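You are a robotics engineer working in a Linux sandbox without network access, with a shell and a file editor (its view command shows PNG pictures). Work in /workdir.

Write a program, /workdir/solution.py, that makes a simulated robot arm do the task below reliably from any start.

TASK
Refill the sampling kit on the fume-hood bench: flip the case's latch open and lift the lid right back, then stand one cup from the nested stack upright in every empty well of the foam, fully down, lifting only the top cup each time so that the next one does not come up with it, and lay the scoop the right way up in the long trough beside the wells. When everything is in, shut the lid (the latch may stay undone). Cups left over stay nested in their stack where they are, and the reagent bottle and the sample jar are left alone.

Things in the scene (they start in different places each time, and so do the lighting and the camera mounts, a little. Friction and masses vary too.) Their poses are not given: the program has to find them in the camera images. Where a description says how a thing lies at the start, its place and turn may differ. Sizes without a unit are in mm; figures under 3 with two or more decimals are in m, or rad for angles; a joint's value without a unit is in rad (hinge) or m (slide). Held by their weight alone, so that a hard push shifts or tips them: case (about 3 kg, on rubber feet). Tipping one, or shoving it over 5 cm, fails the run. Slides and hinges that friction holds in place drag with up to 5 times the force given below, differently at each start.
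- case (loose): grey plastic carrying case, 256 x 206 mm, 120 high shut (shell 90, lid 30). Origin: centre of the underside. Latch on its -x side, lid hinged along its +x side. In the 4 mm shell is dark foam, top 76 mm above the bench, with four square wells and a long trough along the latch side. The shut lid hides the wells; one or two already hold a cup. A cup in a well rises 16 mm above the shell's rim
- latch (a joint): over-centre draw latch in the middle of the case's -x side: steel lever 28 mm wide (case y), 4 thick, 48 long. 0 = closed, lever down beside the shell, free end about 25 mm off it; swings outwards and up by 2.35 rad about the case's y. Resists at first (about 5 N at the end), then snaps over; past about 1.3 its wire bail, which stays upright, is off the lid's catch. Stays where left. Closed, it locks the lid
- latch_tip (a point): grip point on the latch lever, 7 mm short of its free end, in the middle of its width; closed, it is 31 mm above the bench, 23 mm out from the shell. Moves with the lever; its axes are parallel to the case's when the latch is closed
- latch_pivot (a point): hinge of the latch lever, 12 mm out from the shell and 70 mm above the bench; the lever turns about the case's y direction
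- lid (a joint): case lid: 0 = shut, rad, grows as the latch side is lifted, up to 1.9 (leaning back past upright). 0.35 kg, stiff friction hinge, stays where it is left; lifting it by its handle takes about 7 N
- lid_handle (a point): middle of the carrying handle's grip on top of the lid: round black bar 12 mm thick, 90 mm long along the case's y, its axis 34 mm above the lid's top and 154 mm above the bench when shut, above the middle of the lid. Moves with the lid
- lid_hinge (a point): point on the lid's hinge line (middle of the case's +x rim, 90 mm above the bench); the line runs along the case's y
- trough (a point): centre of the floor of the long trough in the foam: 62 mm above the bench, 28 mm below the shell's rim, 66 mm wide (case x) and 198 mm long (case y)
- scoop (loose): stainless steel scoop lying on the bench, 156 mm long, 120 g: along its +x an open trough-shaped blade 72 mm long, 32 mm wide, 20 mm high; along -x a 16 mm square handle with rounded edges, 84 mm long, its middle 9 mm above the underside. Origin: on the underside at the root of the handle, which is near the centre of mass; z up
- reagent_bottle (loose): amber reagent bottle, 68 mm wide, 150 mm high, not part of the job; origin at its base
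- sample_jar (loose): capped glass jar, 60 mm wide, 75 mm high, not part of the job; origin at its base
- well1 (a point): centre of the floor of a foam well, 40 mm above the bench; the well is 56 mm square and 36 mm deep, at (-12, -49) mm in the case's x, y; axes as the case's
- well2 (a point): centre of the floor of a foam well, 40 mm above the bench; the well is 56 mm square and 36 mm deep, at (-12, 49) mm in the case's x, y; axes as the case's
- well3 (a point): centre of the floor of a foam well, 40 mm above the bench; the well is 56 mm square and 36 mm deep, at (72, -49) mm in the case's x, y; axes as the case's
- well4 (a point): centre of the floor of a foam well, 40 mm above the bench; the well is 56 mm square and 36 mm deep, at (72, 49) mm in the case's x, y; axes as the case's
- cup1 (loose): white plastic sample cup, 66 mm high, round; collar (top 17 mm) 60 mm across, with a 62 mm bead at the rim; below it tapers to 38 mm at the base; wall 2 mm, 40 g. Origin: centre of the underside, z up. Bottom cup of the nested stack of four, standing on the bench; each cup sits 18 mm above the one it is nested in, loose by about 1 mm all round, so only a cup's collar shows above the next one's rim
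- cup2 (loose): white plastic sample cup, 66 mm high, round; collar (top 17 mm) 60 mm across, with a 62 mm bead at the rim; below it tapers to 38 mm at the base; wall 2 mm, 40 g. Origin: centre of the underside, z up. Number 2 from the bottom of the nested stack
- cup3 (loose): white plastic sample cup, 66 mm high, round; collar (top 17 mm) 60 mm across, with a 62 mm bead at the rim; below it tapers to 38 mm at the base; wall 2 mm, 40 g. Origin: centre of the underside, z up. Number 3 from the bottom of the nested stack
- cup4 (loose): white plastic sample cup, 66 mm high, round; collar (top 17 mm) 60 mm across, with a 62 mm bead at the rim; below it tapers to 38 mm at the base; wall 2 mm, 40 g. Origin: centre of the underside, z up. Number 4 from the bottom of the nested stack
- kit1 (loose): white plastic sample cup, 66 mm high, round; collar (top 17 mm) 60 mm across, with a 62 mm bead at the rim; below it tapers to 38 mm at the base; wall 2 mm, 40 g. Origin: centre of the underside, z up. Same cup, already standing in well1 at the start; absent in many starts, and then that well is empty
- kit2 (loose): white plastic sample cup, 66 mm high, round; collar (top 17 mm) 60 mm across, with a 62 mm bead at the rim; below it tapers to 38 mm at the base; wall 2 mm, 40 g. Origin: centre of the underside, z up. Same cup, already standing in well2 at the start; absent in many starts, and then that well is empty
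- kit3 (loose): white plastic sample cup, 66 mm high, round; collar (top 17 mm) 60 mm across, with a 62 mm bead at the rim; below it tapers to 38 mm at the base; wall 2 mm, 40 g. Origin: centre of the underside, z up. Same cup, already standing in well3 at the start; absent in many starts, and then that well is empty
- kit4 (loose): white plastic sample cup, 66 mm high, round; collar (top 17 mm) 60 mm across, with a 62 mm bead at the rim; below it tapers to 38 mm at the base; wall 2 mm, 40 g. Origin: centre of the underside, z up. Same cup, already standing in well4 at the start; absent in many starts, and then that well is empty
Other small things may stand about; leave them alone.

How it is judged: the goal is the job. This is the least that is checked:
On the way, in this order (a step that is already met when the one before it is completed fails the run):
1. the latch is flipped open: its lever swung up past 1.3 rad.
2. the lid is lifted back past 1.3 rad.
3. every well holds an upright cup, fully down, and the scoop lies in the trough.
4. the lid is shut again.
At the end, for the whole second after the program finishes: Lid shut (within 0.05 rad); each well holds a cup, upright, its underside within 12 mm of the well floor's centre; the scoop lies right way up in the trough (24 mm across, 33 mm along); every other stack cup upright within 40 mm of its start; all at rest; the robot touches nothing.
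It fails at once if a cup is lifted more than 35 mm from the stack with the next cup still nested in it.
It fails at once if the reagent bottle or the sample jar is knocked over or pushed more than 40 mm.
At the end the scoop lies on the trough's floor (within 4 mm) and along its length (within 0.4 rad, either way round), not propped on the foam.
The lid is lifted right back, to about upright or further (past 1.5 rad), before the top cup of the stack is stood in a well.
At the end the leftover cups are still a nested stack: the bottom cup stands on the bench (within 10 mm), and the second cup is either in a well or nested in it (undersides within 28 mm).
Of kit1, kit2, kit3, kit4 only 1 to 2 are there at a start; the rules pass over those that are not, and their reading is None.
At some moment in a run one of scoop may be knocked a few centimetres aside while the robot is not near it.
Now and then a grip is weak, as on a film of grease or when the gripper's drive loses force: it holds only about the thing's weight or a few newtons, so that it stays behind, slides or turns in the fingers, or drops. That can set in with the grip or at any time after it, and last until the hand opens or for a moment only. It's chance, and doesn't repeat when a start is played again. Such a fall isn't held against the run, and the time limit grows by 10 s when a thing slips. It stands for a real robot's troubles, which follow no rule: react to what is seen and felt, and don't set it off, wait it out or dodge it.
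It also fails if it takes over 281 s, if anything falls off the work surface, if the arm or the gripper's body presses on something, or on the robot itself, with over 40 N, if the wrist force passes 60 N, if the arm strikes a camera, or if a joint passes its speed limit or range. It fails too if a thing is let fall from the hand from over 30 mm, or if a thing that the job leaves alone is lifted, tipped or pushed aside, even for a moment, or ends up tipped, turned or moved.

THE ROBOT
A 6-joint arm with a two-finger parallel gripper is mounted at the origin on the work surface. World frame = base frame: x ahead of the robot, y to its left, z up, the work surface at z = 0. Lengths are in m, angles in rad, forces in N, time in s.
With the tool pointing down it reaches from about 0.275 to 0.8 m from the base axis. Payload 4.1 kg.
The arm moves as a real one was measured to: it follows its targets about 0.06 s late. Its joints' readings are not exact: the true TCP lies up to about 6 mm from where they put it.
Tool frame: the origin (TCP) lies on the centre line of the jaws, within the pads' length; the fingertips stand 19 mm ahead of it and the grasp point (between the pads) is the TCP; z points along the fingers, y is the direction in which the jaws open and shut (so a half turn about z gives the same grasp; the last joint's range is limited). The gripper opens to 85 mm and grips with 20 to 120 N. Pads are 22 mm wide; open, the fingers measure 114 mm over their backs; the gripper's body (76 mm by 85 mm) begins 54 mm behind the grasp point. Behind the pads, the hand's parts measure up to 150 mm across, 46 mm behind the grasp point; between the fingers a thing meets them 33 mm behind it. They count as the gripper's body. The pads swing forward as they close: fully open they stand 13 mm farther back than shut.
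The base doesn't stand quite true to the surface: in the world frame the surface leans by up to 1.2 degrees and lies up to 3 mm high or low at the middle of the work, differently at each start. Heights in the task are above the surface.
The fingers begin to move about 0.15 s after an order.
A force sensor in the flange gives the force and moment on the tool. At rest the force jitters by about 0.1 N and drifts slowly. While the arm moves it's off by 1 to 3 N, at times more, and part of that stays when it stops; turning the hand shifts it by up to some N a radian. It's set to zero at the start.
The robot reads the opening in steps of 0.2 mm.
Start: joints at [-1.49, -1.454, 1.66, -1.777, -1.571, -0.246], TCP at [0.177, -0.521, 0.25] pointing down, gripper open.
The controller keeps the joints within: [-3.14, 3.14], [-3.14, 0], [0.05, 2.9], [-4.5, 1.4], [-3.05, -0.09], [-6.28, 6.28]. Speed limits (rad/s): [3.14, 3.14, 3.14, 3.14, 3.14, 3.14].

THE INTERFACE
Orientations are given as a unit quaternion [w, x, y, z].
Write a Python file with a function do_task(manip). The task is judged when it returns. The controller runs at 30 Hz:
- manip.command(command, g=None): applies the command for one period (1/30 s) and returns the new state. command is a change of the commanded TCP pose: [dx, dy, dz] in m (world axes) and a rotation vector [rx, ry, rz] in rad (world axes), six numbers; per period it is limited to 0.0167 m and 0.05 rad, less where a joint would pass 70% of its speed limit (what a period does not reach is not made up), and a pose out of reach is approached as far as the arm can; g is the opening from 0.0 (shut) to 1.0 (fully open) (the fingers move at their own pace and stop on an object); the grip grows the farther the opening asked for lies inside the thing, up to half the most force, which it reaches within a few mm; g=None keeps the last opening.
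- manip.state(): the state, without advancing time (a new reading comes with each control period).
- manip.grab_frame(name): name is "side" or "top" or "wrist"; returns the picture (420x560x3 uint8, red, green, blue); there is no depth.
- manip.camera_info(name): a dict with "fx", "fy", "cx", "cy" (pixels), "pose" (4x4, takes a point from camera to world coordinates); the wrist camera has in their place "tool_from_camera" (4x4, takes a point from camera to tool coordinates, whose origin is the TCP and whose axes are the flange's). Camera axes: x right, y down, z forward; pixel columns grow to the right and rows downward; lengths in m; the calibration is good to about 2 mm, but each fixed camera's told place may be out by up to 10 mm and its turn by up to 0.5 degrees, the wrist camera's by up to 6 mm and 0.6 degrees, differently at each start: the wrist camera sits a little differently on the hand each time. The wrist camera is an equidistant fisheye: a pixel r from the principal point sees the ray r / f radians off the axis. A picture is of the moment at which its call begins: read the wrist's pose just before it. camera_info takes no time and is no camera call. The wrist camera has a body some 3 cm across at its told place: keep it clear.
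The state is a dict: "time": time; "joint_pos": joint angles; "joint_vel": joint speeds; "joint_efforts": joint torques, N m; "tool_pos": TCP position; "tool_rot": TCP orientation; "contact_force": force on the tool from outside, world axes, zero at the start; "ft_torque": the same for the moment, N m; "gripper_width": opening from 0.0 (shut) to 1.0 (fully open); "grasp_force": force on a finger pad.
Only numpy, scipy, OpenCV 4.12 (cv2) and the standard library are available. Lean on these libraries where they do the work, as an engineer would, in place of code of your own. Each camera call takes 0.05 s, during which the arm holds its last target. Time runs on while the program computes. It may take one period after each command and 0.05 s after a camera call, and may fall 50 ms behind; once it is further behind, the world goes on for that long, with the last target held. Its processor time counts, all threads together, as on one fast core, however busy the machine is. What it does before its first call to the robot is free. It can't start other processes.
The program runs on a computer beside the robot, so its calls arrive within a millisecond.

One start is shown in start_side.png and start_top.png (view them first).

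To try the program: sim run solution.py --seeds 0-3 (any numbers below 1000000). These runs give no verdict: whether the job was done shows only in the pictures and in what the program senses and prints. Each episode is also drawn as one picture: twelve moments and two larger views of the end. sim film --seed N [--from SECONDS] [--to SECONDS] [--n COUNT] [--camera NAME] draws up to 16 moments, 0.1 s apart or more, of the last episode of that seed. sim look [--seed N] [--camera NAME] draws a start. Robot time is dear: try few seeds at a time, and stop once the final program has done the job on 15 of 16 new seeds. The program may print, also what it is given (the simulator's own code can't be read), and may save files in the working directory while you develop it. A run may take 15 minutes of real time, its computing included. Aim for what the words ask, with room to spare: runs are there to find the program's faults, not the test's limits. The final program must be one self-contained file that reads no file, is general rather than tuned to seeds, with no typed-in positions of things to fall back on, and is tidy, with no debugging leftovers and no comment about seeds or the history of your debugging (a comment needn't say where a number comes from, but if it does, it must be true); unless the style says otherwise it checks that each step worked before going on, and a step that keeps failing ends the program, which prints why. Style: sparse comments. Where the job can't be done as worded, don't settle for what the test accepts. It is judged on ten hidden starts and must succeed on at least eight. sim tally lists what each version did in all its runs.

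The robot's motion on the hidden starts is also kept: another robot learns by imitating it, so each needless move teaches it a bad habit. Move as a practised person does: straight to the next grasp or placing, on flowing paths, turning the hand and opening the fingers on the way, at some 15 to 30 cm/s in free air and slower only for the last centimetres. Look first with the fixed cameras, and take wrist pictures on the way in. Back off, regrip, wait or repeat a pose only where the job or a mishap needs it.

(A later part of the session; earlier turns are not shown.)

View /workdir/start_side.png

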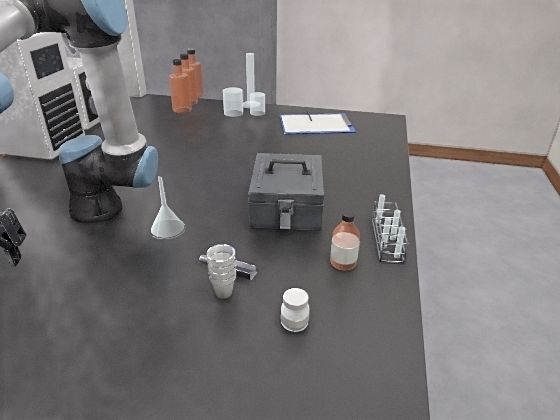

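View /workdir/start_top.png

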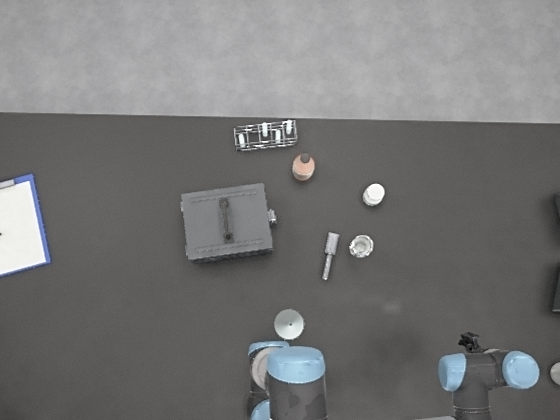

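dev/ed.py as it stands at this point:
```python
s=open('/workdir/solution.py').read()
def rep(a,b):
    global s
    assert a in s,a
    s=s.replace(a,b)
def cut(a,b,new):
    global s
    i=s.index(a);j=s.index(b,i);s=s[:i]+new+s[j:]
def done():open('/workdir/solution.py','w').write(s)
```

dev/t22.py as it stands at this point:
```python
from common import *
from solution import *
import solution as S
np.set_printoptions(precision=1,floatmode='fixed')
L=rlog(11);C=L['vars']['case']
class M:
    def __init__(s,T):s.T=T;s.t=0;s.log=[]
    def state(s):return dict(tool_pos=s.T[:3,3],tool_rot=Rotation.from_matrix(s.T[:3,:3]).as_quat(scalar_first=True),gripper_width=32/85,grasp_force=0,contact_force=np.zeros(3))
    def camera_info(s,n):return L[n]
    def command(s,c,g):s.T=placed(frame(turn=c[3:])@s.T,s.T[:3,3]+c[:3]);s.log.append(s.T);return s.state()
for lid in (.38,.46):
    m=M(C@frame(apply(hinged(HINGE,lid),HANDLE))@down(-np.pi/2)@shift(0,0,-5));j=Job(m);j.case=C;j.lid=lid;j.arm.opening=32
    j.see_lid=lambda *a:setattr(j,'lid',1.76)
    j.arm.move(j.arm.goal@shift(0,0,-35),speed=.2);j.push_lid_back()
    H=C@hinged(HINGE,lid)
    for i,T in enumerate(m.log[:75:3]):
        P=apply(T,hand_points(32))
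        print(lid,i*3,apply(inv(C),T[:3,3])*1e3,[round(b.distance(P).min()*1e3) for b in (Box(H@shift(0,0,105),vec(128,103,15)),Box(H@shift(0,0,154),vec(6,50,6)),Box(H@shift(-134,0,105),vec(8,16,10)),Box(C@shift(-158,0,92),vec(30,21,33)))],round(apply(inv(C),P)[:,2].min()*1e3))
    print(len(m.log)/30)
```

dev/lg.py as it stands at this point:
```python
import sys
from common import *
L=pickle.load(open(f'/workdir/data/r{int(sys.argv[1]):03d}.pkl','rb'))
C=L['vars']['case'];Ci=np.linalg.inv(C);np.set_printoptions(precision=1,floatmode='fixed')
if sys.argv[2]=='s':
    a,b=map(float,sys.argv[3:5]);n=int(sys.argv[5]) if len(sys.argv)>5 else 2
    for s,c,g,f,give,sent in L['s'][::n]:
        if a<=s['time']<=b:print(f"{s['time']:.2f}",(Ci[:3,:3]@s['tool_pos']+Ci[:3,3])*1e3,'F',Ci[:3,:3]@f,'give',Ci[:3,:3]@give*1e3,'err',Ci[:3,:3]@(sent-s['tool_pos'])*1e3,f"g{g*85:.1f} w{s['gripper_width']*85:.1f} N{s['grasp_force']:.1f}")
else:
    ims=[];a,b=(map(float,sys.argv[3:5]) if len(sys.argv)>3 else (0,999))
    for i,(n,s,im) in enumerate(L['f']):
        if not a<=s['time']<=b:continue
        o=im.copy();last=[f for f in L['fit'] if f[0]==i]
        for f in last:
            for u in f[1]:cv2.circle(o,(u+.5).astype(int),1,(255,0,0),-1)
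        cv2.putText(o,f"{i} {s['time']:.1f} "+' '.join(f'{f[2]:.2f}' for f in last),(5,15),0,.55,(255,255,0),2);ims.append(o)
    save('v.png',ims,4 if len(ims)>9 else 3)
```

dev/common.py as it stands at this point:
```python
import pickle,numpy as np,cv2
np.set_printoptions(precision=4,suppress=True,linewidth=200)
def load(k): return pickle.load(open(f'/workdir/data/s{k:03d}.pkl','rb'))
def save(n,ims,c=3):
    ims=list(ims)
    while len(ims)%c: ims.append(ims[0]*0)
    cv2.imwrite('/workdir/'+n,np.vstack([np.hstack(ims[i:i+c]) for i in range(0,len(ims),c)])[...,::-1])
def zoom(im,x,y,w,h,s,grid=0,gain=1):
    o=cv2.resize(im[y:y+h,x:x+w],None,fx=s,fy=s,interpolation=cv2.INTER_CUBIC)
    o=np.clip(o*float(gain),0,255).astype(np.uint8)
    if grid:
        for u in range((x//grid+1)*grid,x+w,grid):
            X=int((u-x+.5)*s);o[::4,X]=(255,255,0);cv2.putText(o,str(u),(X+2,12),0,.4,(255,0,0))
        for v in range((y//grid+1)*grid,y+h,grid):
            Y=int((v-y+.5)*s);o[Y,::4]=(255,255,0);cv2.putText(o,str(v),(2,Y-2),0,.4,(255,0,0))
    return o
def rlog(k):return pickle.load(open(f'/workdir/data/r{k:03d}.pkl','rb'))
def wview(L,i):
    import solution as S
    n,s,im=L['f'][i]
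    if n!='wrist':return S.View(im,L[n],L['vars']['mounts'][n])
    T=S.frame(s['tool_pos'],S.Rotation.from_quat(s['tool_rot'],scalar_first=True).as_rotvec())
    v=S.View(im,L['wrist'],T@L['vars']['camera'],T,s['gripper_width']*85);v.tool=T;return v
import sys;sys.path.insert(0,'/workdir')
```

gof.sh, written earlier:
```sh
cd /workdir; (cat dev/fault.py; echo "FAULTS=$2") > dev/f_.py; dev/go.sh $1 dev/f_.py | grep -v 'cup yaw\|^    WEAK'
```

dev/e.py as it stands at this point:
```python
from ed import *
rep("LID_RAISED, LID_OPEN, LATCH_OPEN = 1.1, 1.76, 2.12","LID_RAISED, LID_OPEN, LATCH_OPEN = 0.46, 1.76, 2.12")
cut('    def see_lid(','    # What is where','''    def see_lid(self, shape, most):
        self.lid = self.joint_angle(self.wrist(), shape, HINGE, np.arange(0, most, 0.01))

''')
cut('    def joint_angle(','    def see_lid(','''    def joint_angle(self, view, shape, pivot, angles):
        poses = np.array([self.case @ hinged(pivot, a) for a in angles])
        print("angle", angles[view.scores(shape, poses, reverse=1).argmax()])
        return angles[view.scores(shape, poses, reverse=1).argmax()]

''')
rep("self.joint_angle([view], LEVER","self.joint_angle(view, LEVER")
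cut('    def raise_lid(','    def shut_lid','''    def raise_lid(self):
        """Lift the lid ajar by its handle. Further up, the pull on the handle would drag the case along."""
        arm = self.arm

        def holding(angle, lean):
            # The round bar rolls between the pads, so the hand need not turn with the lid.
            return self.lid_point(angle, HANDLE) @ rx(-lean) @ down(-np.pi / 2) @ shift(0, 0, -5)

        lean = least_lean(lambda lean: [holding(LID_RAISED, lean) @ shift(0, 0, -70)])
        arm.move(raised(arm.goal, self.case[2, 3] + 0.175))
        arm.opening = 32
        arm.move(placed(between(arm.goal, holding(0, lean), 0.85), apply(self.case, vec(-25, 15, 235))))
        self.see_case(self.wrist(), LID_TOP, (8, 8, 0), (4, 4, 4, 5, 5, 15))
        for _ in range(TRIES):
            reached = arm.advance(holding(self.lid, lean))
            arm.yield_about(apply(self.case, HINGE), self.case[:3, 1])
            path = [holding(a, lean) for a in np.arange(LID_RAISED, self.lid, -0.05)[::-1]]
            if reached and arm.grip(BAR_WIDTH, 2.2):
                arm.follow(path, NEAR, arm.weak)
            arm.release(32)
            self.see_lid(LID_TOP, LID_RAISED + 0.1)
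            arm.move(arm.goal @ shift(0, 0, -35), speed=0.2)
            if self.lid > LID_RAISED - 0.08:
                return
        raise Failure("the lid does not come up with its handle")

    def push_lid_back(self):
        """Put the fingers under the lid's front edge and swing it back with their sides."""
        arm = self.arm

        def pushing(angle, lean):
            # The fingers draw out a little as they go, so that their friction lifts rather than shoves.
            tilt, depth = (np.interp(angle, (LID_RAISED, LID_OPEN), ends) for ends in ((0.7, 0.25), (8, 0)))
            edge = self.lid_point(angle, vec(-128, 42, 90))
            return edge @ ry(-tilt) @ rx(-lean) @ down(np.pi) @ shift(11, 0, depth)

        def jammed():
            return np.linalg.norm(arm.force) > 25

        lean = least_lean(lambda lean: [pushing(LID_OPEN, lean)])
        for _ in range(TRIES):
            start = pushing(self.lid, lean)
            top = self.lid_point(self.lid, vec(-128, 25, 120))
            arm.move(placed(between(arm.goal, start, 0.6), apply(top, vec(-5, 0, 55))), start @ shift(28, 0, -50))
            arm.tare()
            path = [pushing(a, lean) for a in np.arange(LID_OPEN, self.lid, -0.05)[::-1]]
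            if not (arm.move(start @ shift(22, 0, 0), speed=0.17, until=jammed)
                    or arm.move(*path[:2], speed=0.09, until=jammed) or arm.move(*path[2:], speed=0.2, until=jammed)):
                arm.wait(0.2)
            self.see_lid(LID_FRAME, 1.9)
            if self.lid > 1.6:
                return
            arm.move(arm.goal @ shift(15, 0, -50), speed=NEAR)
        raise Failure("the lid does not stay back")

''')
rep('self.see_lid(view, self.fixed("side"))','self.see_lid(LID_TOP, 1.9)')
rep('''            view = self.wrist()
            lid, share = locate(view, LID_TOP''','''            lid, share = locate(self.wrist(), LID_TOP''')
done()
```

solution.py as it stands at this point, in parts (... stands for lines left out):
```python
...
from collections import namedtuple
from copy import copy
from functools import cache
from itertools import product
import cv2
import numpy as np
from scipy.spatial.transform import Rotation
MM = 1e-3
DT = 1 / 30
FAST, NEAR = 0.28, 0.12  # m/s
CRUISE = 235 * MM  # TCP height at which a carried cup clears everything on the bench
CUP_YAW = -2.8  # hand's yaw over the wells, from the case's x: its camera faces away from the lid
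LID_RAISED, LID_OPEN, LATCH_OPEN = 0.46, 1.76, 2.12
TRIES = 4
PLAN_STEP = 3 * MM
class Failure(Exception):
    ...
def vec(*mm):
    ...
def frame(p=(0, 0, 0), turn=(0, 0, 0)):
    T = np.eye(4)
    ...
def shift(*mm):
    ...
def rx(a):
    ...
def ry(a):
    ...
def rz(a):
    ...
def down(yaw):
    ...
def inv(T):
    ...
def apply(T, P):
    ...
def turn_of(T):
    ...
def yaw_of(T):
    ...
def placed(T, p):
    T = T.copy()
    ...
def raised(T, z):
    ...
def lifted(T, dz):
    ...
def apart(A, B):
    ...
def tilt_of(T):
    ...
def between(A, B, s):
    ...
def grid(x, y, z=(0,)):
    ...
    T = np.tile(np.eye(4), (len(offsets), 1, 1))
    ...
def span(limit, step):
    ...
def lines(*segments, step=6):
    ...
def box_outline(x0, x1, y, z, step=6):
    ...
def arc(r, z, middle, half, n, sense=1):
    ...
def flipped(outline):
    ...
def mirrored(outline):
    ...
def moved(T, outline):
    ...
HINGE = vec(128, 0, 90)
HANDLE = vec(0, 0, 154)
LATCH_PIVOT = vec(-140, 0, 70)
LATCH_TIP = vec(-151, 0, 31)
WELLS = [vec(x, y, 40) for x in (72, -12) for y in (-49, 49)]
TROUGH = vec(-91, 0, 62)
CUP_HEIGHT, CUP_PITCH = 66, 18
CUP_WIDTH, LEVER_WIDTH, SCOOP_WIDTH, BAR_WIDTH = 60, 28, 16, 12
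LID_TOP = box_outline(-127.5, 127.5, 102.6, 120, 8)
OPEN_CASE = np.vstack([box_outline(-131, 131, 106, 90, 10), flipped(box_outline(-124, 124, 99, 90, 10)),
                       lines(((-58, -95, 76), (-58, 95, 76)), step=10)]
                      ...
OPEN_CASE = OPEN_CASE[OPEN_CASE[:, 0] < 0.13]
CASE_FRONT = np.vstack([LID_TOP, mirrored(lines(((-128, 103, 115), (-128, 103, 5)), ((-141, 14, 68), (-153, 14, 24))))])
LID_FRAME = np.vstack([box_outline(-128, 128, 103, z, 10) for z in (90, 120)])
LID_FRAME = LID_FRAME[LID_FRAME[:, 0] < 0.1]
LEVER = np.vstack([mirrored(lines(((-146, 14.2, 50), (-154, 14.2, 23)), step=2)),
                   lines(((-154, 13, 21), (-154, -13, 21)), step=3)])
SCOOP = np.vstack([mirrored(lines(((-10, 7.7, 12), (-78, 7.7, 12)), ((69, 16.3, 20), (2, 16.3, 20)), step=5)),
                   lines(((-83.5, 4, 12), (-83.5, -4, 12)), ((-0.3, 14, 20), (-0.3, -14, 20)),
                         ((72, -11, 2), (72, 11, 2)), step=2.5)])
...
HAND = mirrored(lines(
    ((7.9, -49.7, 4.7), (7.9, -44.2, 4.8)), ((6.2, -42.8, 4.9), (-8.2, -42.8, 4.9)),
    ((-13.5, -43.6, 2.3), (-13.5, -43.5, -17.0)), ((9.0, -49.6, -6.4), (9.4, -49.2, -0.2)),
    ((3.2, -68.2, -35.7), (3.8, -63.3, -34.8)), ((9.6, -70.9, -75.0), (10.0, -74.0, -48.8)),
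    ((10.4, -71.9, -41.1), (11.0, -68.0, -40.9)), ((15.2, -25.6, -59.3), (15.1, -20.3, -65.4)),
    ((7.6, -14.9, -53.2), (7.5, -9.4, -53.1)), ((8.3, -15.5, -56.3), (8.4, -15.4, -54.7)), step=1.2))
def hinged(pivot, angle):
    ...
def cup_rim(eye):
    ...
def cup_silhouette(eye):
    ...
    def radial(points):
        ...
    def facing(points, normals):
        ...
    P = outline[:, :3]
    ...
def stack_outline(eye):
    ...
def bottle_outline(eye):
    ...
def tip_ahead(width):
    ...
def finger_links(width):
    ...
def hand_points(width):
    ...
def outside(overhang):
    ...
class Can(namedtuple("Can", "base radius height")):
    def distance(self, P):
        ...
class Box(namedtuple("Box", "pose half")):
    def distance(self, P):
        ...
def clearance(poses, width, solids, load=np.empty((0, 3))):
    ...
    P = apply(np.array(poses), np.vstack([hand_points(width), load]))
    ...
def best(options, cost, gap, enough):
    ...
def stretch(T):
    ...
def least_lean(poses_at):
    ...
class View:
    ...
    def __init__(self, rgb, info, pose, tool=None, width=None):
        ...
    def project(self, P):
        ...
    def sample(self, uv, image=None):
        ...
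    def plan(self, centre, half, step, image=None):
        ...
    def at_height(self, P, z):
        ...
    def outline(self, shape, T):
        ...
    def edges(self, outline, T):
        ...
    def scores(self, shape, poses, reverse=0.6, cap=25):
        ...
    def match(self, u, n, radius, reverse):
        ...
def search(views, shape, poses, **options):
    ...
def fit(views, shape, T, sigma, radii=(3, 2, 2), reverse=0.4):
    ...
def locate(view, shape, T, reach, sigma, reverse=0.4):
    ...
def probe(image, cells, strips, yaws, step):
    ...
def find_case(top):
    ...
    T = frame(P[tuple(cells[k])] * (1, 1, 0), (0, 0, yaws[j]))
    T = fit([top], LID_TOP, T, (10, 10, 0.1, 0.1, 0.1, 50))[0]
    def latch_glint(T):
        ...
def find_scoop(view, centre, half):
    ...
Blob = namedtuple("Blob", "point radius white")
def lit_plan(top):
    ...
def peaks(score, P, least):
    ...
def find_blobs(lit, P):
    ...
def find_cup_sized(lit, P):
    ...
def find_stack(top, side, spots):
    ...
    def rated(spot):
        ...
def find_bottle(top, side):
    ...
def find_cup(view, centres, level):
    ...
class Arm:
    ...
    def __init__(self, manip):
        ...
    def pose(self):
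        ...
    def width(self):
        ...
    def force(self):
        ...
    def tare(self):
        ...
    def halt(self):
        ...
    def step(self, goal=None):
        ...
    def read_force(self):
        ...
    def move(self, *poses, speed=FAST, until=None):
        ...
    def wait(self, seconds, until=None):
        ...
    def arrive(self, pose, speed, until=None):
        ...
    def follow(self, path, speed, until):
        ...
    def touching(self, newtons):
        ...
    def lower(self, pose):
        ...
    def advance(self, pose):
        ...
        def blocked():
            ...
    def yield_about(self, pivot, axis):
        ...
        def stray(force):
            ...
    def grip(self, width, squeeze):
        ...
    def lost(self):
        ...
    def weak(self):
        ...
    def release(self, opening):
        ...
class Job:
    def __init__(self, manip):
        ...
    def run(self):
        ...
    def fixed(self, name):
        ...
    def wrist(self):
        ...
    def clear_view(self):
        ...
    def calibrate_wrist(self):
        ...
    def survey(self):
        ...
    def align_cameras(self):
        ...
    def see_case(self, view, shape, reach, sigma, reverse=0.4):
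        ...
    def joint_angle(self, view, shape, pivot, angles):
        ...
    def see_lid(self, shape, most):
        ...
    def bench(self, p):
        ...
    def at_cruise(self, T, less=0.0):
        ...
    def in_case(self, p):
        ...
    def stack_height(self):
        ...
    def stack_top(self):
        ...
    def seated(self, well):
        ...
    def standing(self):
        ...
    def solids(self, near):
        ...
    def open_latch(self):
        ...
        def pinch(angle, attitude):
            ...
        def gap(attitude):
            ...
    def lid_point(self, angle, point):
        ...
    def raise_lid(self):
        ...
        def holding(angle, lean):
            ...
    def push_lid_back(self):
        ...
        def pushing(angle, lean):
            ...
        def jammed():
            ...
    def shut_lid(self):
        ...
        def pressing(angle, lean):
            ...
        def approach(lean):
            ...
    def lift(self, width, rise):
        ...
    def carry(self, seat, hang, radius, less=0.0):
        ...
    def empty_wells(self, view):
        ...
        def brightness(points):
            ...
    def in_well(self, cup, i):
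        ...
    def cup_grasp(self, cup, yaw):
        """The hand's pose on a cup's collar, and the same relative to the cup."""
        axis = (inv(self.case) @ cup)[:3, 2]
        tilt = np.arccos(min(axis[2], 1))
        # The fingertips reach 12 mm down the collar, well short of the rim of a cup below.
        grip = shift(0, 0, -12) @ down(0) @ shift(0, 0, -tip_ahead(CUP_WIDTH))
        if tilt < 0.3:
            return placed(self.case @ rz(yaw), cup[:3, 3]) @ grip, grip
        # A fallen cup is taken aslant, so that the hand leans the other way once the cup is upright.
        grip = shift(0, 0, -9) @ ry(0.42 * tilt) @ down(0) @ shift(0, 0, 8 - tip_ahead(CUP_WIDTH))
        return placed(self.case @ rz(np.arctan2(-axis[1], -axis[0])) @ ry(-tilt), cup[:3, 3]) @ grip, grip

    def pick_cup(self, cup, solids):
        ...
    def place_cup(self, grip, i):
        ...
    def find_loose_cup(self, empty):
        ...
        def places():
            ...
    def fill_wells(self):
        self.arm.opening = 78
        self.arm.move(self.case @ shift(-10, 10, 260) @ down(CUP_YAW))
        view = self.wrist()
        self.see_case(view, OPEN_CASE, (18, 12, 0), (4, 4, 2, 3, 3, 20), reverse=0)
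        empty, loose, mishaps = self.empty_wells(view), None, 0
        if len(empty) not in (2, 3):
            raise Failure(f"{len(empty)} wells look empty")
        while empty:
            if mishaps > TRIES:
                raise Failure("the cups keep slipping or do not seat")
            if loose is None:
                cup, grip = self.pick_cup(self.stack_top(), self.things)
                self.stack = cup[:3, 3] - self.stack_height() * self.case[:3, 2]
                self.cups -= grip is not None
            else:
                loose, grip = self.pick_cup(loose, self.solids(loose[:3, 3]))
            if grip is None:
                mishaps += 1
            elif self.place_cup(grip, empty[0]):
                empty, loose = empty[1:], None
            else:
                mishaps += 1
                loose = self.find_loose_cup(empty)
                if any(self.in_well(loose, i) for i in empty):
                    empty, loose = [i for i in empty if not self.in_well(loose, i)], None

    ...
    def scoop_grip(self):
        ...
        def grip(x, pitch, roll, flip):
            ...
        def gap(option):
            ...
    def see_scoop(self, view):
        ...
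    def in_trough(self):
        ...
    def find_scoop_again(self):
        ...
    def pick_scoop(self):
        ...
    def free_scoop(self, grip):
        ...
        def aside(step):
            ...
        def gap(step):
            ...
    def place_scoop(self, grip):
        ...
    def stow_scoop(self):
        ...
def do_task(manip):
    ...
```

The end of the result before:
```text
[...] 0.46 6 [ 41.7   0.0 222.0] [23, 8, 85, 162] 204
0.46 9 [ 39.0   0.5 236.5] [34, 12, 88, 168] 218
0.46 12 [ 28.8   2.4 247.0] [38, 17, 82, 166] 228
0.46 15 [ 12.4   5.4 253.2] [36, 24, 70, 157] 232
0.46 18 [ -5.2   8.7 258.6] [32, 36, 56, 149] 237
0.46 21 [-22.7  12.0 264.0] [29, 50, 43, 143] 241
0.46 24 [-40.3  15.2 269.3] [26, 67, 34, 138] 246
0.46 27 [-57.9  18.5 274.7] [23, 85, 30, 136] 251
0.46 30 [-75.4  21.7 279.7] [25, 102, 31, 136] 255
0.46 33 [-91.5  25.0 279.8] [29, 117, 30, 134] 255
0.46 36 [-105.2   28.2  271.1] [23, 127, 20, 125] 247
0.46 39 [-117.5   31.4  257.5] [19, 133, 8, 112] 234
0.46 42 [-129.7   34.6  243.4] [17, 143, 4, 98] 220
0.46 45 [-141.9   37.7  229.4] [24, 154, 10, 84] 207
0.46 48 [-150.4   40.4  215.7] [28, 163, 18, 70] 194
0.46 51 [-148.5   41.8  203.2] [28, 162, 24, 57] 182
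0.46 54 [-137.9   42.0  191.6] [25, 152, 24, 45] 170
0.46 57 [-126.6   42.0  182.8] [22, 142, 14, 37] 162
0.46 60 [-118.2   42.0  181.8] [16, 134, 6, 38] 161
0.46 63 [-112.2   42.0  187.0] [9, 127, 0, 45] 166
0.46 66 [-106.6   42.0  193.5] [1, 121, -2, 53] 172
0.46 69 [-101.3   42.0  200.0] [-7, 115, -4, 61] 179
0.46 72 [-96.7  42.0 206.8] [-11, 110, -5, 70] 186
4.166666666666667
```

```bash
cd /workdir/dev; cat > e.py <<'E'
from ed import *
rep("vec(-128, 42, 90))\n            return edge","vec(-128, 50, 90))\n            return edge")
rep("vec(-128, 25, 120))","vec(-128, 40, 120))")
rep("vec(-5, 0, 55))), start @ shift(28, 0, -50))","vec(-15, 0, 55))), start @ shift(32, 0, -45))")
done()
E
python3 e.py; python3 t22.py | sed -n 38,52p; cd ..; dev/gof.sh 6 "[(12,1,0.5,'drop'),(60,1,1.1,'drop'),(16,1,1.0,'drop')]"
```

```text
0.46 33 [-100.6   39.0  279.5] [30, 125, 31, 135] 255
0.46 36 [-113.2   41.8  269.9] [25, 133, 20, 126] 246
0.46 39 [-123.7   43.7  255.1] [19, 138, 12, 111] 231
0.46 42 [-134.0   45.6  239.8] [20, 146, 11, 95] 217
0.46 45 [-144.3   47.5  224.6] [24, 156, 14, 80] 202
0.46 48 [-151.2   49.1  210.2] [28, 164, 23, 65] 189
0.46 51 [-148.5   49.9  198.4] [29, 162, 29, 53] 177
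0.46 54 [-137.8   50.0  188.8] [26, 152, 26, 43] 168
0.46 57 [-126.6   50.0  181.8] [22, 143, 15, 36] 161
0.46 60 [-118.2   50.0  181.6] [16, 134, 9, 38] 160
0.46 63 [-112.2   50.0  187.0] [9, 127, 6, 45] 166
0.46 66 [-106.6   50.0  193.5] [1, 121, 5, 54] 172
0.46 69 [-101.3   50.0  200.0] [-7, 115, 3, 62] 179
0.46 72 [-96.7  50.0 206.8] [-11, 110, 1, 70] 186
4.166666666666667
seed 6: ran (28.46 s, 0.39 s of it while the program computed)
  peaks (forces smoothed over 0.04 s; joint_speed as a share of its limit): {'wrist_N': 13.91, 'joint_speed': 0.58}
  printed:
    [0.4] stack [118, 58] 1
    [0.4] latch (0.6, 0, 0) 0.013
    [2.8] case 1.0 [7.382 2.493 4.162] [11.032 -5.168  8.876]
    [6.9] case 1.0 [-0.954  0.111  0.1  ] [-0.001  0.068  0.762]
    [6.9] angle 1.88
    [8.2] case 0.99 [0.825 0.899 0.289] [ 2.515  0.924 -1.147]
    [10.0] FAULT 12 drop
    [10.3] angle 0.33
    [12.4] angle 0.43
    [16.6] angle 1.75
    [17.4] case 0.806 [13.856 -1.832 -0.341] [-0.282 -0.242 -6.497]
    [17.4] wells [0.7   0.632 0.788 1.837]
    [19.4] rim 0.882 [ 2.93  -3.148  2.973] 0.014
    [21.6] FAULT 60 drop
    [21.8] WEAK IN FLIGHT
    [22.6] loose [(np.float64(0.09), np.float64(0.01)), (np.float64(0.31), np.float64(1.44)), (np.float64(0.2), np.float64(1.34)), (np.float64(0.16), np.float64(1.44)), (np.float64(0.29), np.float64(1.32))]
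    [22.6] found 0.309 [-292.319  148.941   44.668] 1.442
    [27.1] loose [(np.float64(0.29), np.float64(0.01)), (np.float64(0.99), np.float64(1.32)), (np.float64(0.91), np.float64(1.42)), (np.float64(0.55), np.float64(1.08)), (np.float64(0.42), np.float64(0.91))]
    [27.1] found 0.985 [-180.55    35.475   39.617] 1.315
    [27.1] Stopped: there is no room for the hand round the cup.
    log 12
seed 6 drawn, picture: /workdir/pics/film_98_6.png
1 run
```

```bash
cd /workdir/dev; python3 lg.py 12 s 2.9 6.9 4|cut -c1-60; python3 lg.py 12 s 9.5 16.7 3; python3 lg.py 12 f 8 30
```

View /workdir/v.png

```text
2.98 [-212.7    1.5  201.5] F [-0.5  0.6 -1.4] give [0.0 0.0
3.11 [-204.9    1.2  174.2] F [ 0.7 -0.2  0.4] give [0.0 0.0
3.29 [-198.8    0.7  148.3] F [-0.6  0.5  2.7] give [0.0 0.0
3.42 [-193.8    0.5  124.2] F [ 0.5 -0.2  0.2] give [0.0 0.0
3.56 [-191.2    0.2   99.8] F [-0.8 -0.6 -1.2] give [0.0 0.0
3.69 [-189.3   -0.2   76.7] F [-0.8  0.9 -0.1] give [0.0 0.0
3.83 [-183.9   -0.2   59.3] F [-0.3  0.2 -0.1] give [0.0 0.0
3.96 [-176.8   -0.2   48.4] F [ 0.1 -0.2 -1.0] give [0.0 0.0
4.09 [-172.3   -0.2   41.9] F [-0.3  0.3  0.4] give [0.0 0.0
4.22 [-170.1   -0.2   38.7] F [ 0.1 -0.3 -0.1] give [0.0 0.0
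4.36 [-169.8   -0.3   38.2] F [-0.2  0.2  0.3] give [0.0 0.0
4.49 [-169.8   -0.3   38.2] F [-0.3  0.1  0.1] give [0.0 0.0
4.62 [-169.9   -0.5   38.4] F [-0.7 -1.9  0.5] give [ 0.0 -0
4.76 [-170.1   -0.4   38.4] F [ 0.0 -2.0 -0.2] give [ 0.0 -0
4.89 [-172.2   -0.3   39.2] F [ 6.3 -4.8 -6.4] give [ 0.0 -0
5.03 [-178.2    0.1   41.9] F [ 7.4 -0.5 -8.5] give [ 0.0 -0
5.16 [-184.7    0.1   46.6] F [ 6.9  0.1 -7.4] give [ 0.0 -0
5.29 [-190.4    0.1   52.5] F [ 5.6  2.0 -6.7] give [ 0.0 -0
5.42 [-194.7    0.1   59.2] F [ 4.2  2.1 -7.0] give [ 0.0 -0
5.56 [-197.5    0.1   66.8] F [ 3.0  2.4 -7.0] give [ 0.0 -0
5.69 [-198.9    0.1   74.7] F [ 1.3  2.0 -7.5] give [ 0.0 -0
5.83 [-198.7    0.1   82.8] F [-1.5  3.6 -6.6] give [ 0.0 -0
5.96 [-197.1    0.1   90.6] F [-4.9  3.7 -4.5] give [ 0.0 -0
6.09 [-194.0   -0.0   98.0] F [-8.3  2.9 -2.5] give [-0.0  0
6.22 [-189.9   -0.2  104.2] F [-9.6  2.7 -0.6] give [-0.1  0
6.36 [-187.7   -0.2  107.0] F [-10.6   2.9   0.6] give [-0.2
6.49 [-187.6   -0.2  107.3] F [-9.8  2.3  0.1] give [-0.3  0
6.62 [-186.8   -0.2  107.4] F [-0.1  0.2 -0.1] give [-0.3  0
6.76 [-188.2   -0.1  109.5] F [ 0.8 -0.2 -0.7] give [-0.2  0
9.59 [-13.3   1.7 159.4] F [3.7 0.4 2.1] give [ 0.1  0.0 -0.1] err [-0.4  0.0 -0.1] g9.8 w10.5 N34.0
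9.69 [-13.2   1.7 159.5] F [3.6 0.0 1.4] give [ 0.1  0.0 -0.1] err [-0.4  0.0 -0.1] g9.8 w10.5 N33.8
9.79 [-12.8   1.8 160.3] F [ -0.3  -5.4 -11.8] give [ 0.2 -0.0 -0.1] err [ 0.2 -0.1  0.9] g9.8 w10.5 N33.1
9.89 [-10.1   1.8 165.3] F [ -2.1  -5.5 -12.7] give [ 0.2 -0.2 -0.1] err [ 0.9 -0.2  2.0] g9.8 w10.5 N33.1
9.99 [ -5.2   1.7 173.6] F [ -5.2  -2.9 -11.9] give [ 0.2 -0.2 -0.1] err [ 1.5 -0.2  2.2] g9.8 w10.5 N33.0
10.09 [  0.9   1.7 182.4] F [-8.0 -1.5 -8.9] give [ 0.2 -0.2 -0.1] err [ 1.8 -0.1  2.0] g16.0 w10.5 N32.9
10.19 [  7.8   1.8 190.6] F [-8.2 -1.8 -8.3] give [ 0.2 -0.2 -0.1] err [ 1.9 -0.1  1.9] g16.0 w11.8 N3.4
10.29 [ 11.6   1.7 194.8] F [-5.9  0.5 -5.2] give [0.0 0.0 0.0] err [ 0.6 -0.1  0.3] g32.0 w16.1 N3.6
10.44 [ 12.1   1.7 195.3] F [-0.1  0.5 -0.2] give [0.0 0.0 0.0] err [ 0.1 -0.0  0.2] g32.0 w29.2 N0.0
10.54 [ 12.2   1.8 199.1] F [ 0.6  0.2 -1.1] give [0.0 0.0 0.0] err [ 0.0 -0.2  1.1] g32.0 w32.0 N0.0
10.64 [ 12.3   1.8 210.4] F [-0.8  0.1 -0.2] give [0.0 0.0 0.0] err [ 0.0 -0.1  2.3] g32.0 w32.0 N0.0
10.74 [ 12.8   1.5 222.9] F [-1.5 -1.0  1.7] give [0.0 0.0 0.0] err [0.1 0.2 1.3] g32.0 w32.0 N0.0
10.84 [ 13.5   1.5 224.3] F [-0.1  0.1  2.4] give [0.0 0.0 0.0] err [ 0.1  0.3 -1.1] g32.0 w32.0 N0.0
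10.94 [ 13.9   1.7 215.9] F [-0.4  0.4  2.2] give [0.0 0.0 0.0] err [-0.0  0.1 -1.7] g32.0 w32.0 N0.0
11.04 [ 13.8   1.9 207.3] F [0.5 0.3 1.0] give [0.0 0.0 0.0] err [-0.0 -0.0 -0.9] g32.0 w32.0 N0.0
11.14 [ 13.8   1.9 201.7] F [-0.0  0.2  1.6] give [0.0 0.0 0.0] err [ 0.0 -0.0 -0.6] g32.0 w32.0 N0.0
11.24 [ 13.8   1.9 198.4] F [-0.2 -0.5  1.2] give [0.0 0.0 0.0] err [-0.0 -0.0 -0.3] g32.0 w32.0 N0.0
11.34 [ 13.8   1.9 197.3] F [ 0.1 -0.2 -0.1] give [0.0 0.0 0.0] err [ 0.0 -0.0  0.1] g9.8 w32.0 N0.0
11.44 [ 13.8   1.9 197.3] F [0.2 0.3 0.3] give [0.0 0.0 0.0] err [-0.0  0.0  0.0] g9.8 w32.0 N0.0
11.54 [ 13.9   1.8 197.4] F [0.1 0.3 0.1] give [0.0 0.0 0.0] err [-0.0  0.0 -0.0] g9.8 w21.3 N0.2
11.64 [ 12.9   1.6 197.6] F [-13.6   0.1   1.8] give [-0.2 -0.0  0.2] err [ 0.8  0.2 -0.2] g9.8 w10.5 N29.8
11.74 [ 13.0   1.7 197.7] F [-6.4 -1.0  0.5] give [-0.2 -0.0  0.2] err [ 0.7  0.2 -0.1] g9.8 w10.4 N30.6
11.84 [ 13.4   1.8 197.9] F [-8.9 -2.3 -4.1] give [-0.2 -0.0  0.2] err [1.1 0.1 0.4] g9.8 w10.4 N30.4
11.94 [ 16.4   1.9 200.4] F [-9.2 -2.0 -7.0] give [-0.2 -0.0  0.2] err [ 1.7 -0.0  1.2] g9.8 w10.4 N30.1
12.04 [ 21.9   2.1 205.0] F [-8.1 -0.1 -7.5] give [-0.2 -0.0  0.2] err [ 1.8 -0.1  1.5] g9.8 w10.4 N30.0
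12.14 [ 25.9   2.1 208.2] F [-7.2  0.2 -8.4] give [-0.2 -0.0  0.2] err [ 1.2 -0.2  1.0] g9.8 w10.4 N30.0
12.24 [ 26.9   2.1 209.0] F [-8.2  0.2 -7.3] give [-0.2 -0.0  0.2] err [ 0.9 -0.1  0.7] g32.0 w10.4 N30.0
12.34 [ 26.9   2.1 209.0] F [-8.0 -0.3 -7.2] give [-0.2 -0.0  0.2] err [ 0.9 -0.1  0.7] g32.0 w11.8 N2.9
12.49 [ 27.7   1.9 209.7] F [ 0.0  0.4 -0.0] give [-0.2 -0.0  0.2] err [0.0 0.0 0.0] g32.0 w31.6 N0.0
12.59 [ 27.7   2.1 211.7] F [-0.0  0.2 -0.8] give [-0.1 -0.0  0.2] err [ 0.0 -0.1  0.7] g32.0 w32.0 N0.0
12.69 [ 27.7   2.1 220.4] F [-0.0  0.5 -0.9] give [-0.1 -0.0  0.1] err [ 0.0 -0.2  2.1] g32.0 w32.0 N0.0
12.79 [ 25.5   2.7 234.6] F [0.8 0.6 0.4] give [-0.1 -0.0  0.1] err [-0.7  0.1  2.2] g32.0 w32.0 N0.0
12.89 [ 15.9   5.2 245.7] F [2.2 1.1 0.4] give [-0.1 -0.0  0.1] err [-2.3  0.4  1.0] g32.0 w32.0 N0.0
12.99 [ -1.5   9.7 251.6] F [ 0.6 -0.5 -0.3] give [-0.1 -0.0  0.1] err [-3.0  0.7  0.5] g32.0 w32.0 N0.0
13.09 [-21.2  14.8 256.1] F [-0.3 -0.7 -1.4] give [-0.1 -0.0  0.1] err [-2.9  0.7  0.6] g32.0 w32.0 N0.0
13.19 [-40.7  19.8 260.6] F [ 1.4 -0.3 -0.7] give [-0.1 -0.0  0.1] err [-2.7  0.8  0.6] g32.0 w32.0 N0.0
13.29 [-60.2  24.9 265.1] F [ 0.0  0.9 -1.8] give [-0.0 -0.0  0.1] err [-2.7  0.8  0.7] g32.0 w32.0 N0.0
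13.39 [-79.6  30.0 269.6] F [-0.5  0.4 -0.4] give [-0.0 -0.0  0.0] err [-2.7  0.8  0.7] g32.0 w32.0 N0.0
13.49 [-98.9  35.0 273.9] F [ 0.0  0.4 -0.8] give [-0.0 -0.0  0.0] err [-2.7  0.8  0.5] g32.0 w32.0 N0.0
13.59 [-116.4   39.3  274.1] F [0.2 0.2 0.3] give [-0.0 -0.0  0.0] err [-2.2  0.7 -0.5] g32.0 w32.0 N0.0
13.69 [-129.8   42.1  265.6] F [-0.5  0.4  0.9] give [-0.0 -0.0  0.0] err [-1.4  0.6 -2.0] g32.0 w32.0 N0.0
13.79 [-140.3   44.2  251.0] F [-0.1  0.2  1.5] give [-0.0 -0.0  0.0] err [-1.3  0.4 -2.3] g32.0 w32.0 N0.0
13.89 [-150.4   46.1  235.6] F [-0.6 -0.2  0.9] give [-0.0 -0.0  0.0] err [-1.4  0.3 -2.2] g32.0 w32.0 N0.0
13.99 [-160.5   47.9  220.3] F [ 0.5  0.3 -1.4] give [-0.0 -0.0  0.0] err [-1.4  0.3 -2.1] g32.0 w32.0 N0.0
14.09 [-168.1   49.6  205.6] F [-0.3  0.6 -0.7] give [-0.0 -0.0  0.0] err [-0.6  0.2 -1.8] g32.0 w32.0 N0.0
14.19 [-167.0   50.5  193.2] F [-0.2  0.9  0.1] give [-0.0 -0.0  0.0] err [ 1.0  0.0 -1.3] g32.0 w32.0 N0.0
14.29 [-157.2   50.8  183.4] F [-0.3  0.7 -0.1] give [-0.0 -0.0  0.0] err [ 2.0 -0.0 -1.1] g32.0 w32.0 N0.0
14.39 [-145.5   50.9  176.0] F [ 0.1  0.7 -0.5] give [-0.0 -0.0  0.0] err [ 1.6 -0.1 -0.7] g32.0 w32.0 N0.0
14.49 [-136.3   51.1  174.6] F [ 1.7  0.9 -1.5] give [-0.0 -0.0  0.0] err [ 1.0 -0.2  0.4] g32.0 w32.0 N0.0
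14.59 [-129.7   51.0  179.3] F [ 0.6  0.7 -0.4] give [-0.0 -0.0  0.0] err [ 0.8 -0.1  1.0] g32.0 w32.0 N0.0
14.69 [-124.5   51.0  185.6] F [-12.2   1.0  -1.9] give [-0.0 -0.0  0.0] err [1.5 0.0 1.1] g32.0 w32.0 N4.6
14.79 [-119.5   51.1  192.1] F [-8.8  1.7 -2.5] give [-0.0 -0.0  0.0] err [ 1.4 -0.0  1.2] g32.0 w32.0 N4.2
14.89 [-114.9   51.1  200.1] F [-9.4  2.0 -2.5] give [-0.0 -0.0  0.0] err [ 1.5 -0.0  1.6] g32.0 w32.0 N4.3
14.99 [-108.4   51.0  212.0] F [-10.5   2.4  -2.2] give [-0.0 -0.0  0.0] err [2.0 0.0 2.3] g32.0 w32.0 N4.2
15.09 [-99.0  51.0 227.4] F [-10.8   1.8  -0.2] give [-0.0 -0.0  0.0] err [2.4 0.1 2.5] g32.0 w32.0 N4.1
15.19 [-87.8  51.0 243.2] F [-9.6  0.7  1.1] give [-0.0 -0.0  0.0] err [2.6 0.2 2.2] g32.0 w32.0 N4.0
15.29 [-75.4  51.0 258.0] F [-9.3 -0.5  0.4] give [-0.0 -0.0  0.0] err [2.7 0.3 1.9] g32.0 w32.0 N3.6
15.39 [-62.0  51.0 271.8] F [-8.3 -0.6  1.4] give [-0.0 -0.0  0.0] err [2.7 0.4 1.7] g32.0 w32.0 N3.2
15.49 [-47.5  51.1 284.4] F [-7.6 -0.4  0.9] give [-0.0 -0.0  0.0] err [2.8 0.4 1.6] g32.0 w32.0 N2.9
15.59 [-32.3  51.2 296.0] F [-6.4 -1.3  1.0] give [-0.0 -0.0  0.0] err [2.9 0.4 1.4] g32.0 w32.0 N2.7
15.69 [-16.2  51.3 306.4] F [-5.5 -1.9  1.3] give [-0.0 -0.0  0.0] err [2.9 0.4 1.2] g32.0 w32.0 N2.5
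15.79 [  0.6  51.4 315.5] F [-6.0 -1.6  0.7] give [-0.0 -0.0  0.0] err [3.0 0.4 1.0] g32.0 w32.0 N2.3
15.89 [ 18.0  51.5 323.3] F [-5.8 -1.7  0.7] give [-0.0 -0.0  0.0] err [3.0 0.3 0.9] g32.0 w32.0 N2.1
15.99 [ 36.0  51.7 329.7] F [-4.9 -1.0  1.3] give [-0.0 -0.0  0.0] err [3.0 0.3 0.7] g32.0 w32.0 N2.0
16.09 [ 54.3  51.8 334.8] F [-4.2 -0.6  1.6] give [-0.0 -0.0  0.0] err [3.1 0.3 0.5] g32.0 w32.0 N1.9
16.19 [ 72.9  51.9 338.6] F [-4.2 -0.4  1.3] give [-0.0 -0.0  0.0] err [3.1 0.3 0.3] g32.0 w32.0 N1.8
16.29 [ 91.7  52.0 340.8] F [-4.1 -2.2  0.8] give [-0.0 -0.0  0.0] err [3.1 0.3 0.1] g32.0 w32.0 N1.7
16.39 [110.6  52.2 341.7] F [-3.5 -1.0  1.3] give [-0.0 -0.0  0.0] err [ 3.0  0.3 -0.2] g32.0 w32.0 N1.6
16.49 [129.2  52.3 341.2] F [-2.6 -1.2  1.3] give [-0.0 -0.0  0.0] err [ 2.9  0.3 -0.4] g32.0 w32.0 N1.5
16.59 [144.0  52.5 340.0] F [-1.4 -1.9  1.1] give [-0.0 -0.0  0.0] err [ 1.9  0.2 -0.3] g32.0 w32.0 N1.4
```

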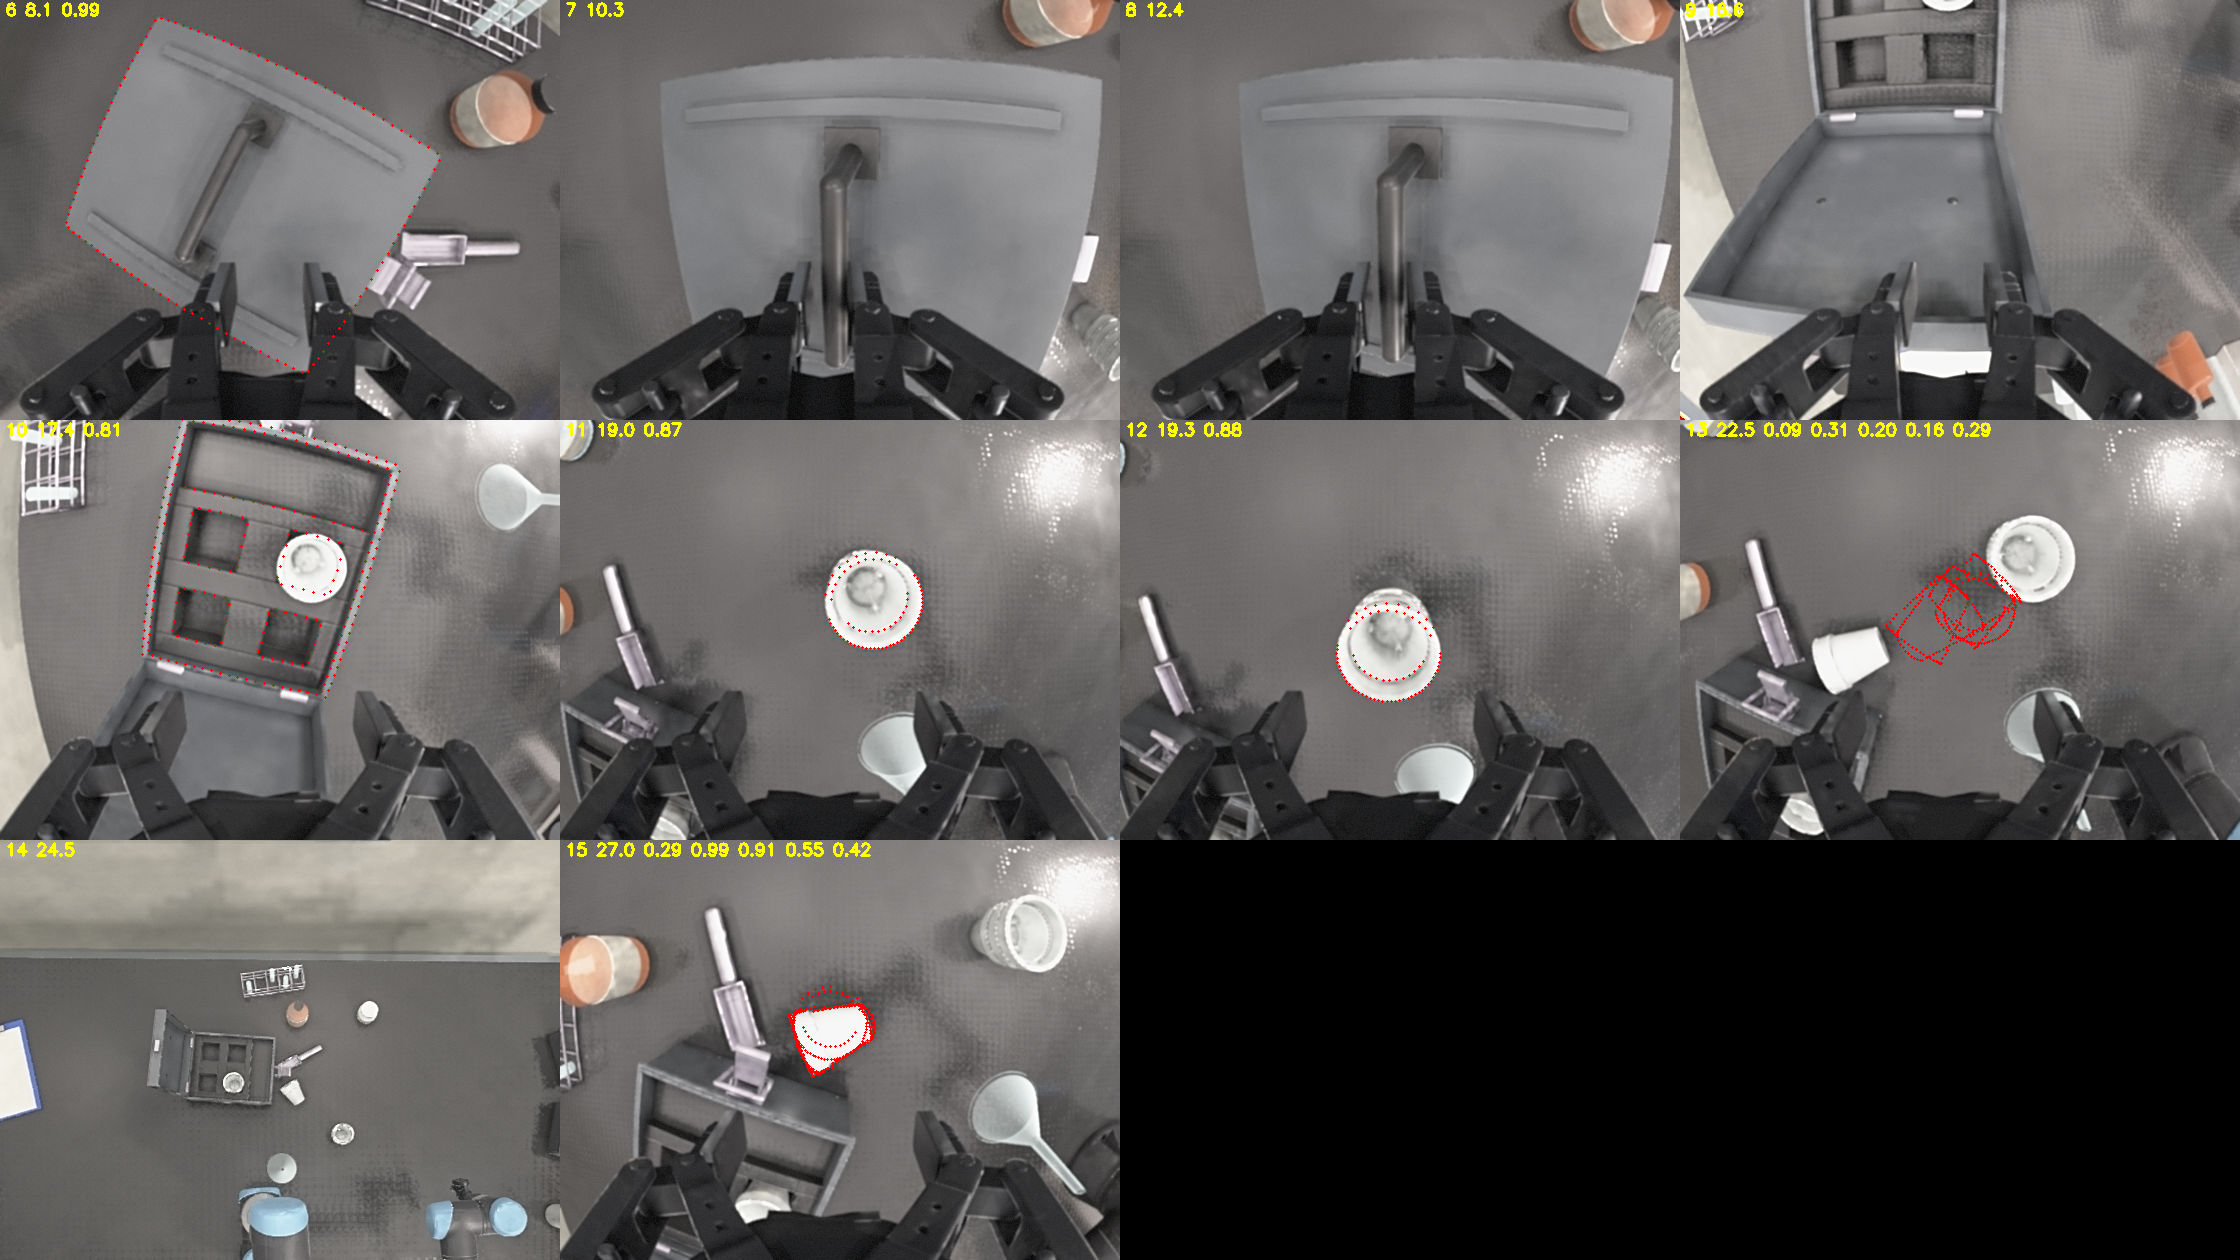

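```bash
cd /workdir/dev; cat > e.py <<'E'
from ed import *
rep("""            tilt, depth = (np.interp(angle, (LID_RAISED, LID_OPEN), ends) for ends in ((0.7, 0.25), (8, 0)))
""","""            tilt = np.interp(angle, (LID_RAISED, LID_OPEN), (0.75, 0.25))
            depth = np.interp(angle, (LID_RAISED, 1.1), (15, -2))
""")
rep("""        return placed(self.case @ rz(np.arctan2(-axis[1], -axis[0])) @ ry(-tilt), cup[:3, 3]) @ grip, grip""",
"""        lying = self.case @ rz(np.arctan2(-axis[1], -axis[0])) @ ry(-tilt) @ rz(yaw - CUP_YAW)
        return placed(lying, cup[:3, 3]) @ grip, grip""")
rep("loose, grip = self.pick_cup(loose, self.solids(loose[:3, 3]))","""bench = Box(self.case @ shift(0, 0, -100), vec(2000, 2000, 90))
                loose, grip = self.pick_cup(loose, self.solids(loose[:3, 3]) + [bench])""")
done()
E
python3 e.py; cat > t23.py <<'E'
from common import *
from solution import *
L=rlog(12);V=L['vars'];C=V['case']
j=Job.__new__(Job);j.__dict__.update(V);j.things=[];j.cups=3
cup=[f[3] for f in L['fit'] if f[2]>.98][-1]
sol=j.solids(cup[:3,3])+[Box(C@shift(0,0,-100),vec(2000,2000,100))]
for y in span(1.5,.3):print(round(y,1),[round(clearance([j.cup_grasp(cup,CUP_YAW+y)[0]],78,[s])*1e3) for s in sol])
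for i in (7,8,9):
    v=wview(L,i);o=[(d,a) for d in range(-24,10,1) for a in np.arange(0,1.9,.01)]
    sc=v.scores(LID_TOP if i<9 else LID_FRAME,np.array([C@shift(d,0,0)@hinged(HINGE,a) for d,a in o]),reverse=1);print(o[sc.argmax()])
E
python3 t23.py
```

```text
-1.5 [1000, 1000, -16, -45, -21]
-1.2 [1000, 1000, -18, -44, -12]
-0.9 [1000, 1000, -21, -45, -5]
-0.6 [1000, 1000, -15, -43, 4]
-0.3 [1000, 1000, -12, -37, 15]
0.0 [1000, 1000, -13, -25, 28]
0.3 [1000, 1000, -14, -12, 15]
0.6 [1000, 1000, -18, 0, 4]
0.9 [1000, 1000, -20, 6, -5]
1.2 [1000, 1000, -19, 7, -12]
1.5 [1000, 1000, -20, 7, -21]
(-12, np.float64(0.27))
(-6, np.float64(0.37))
(-3, np.float64(1.7))
```

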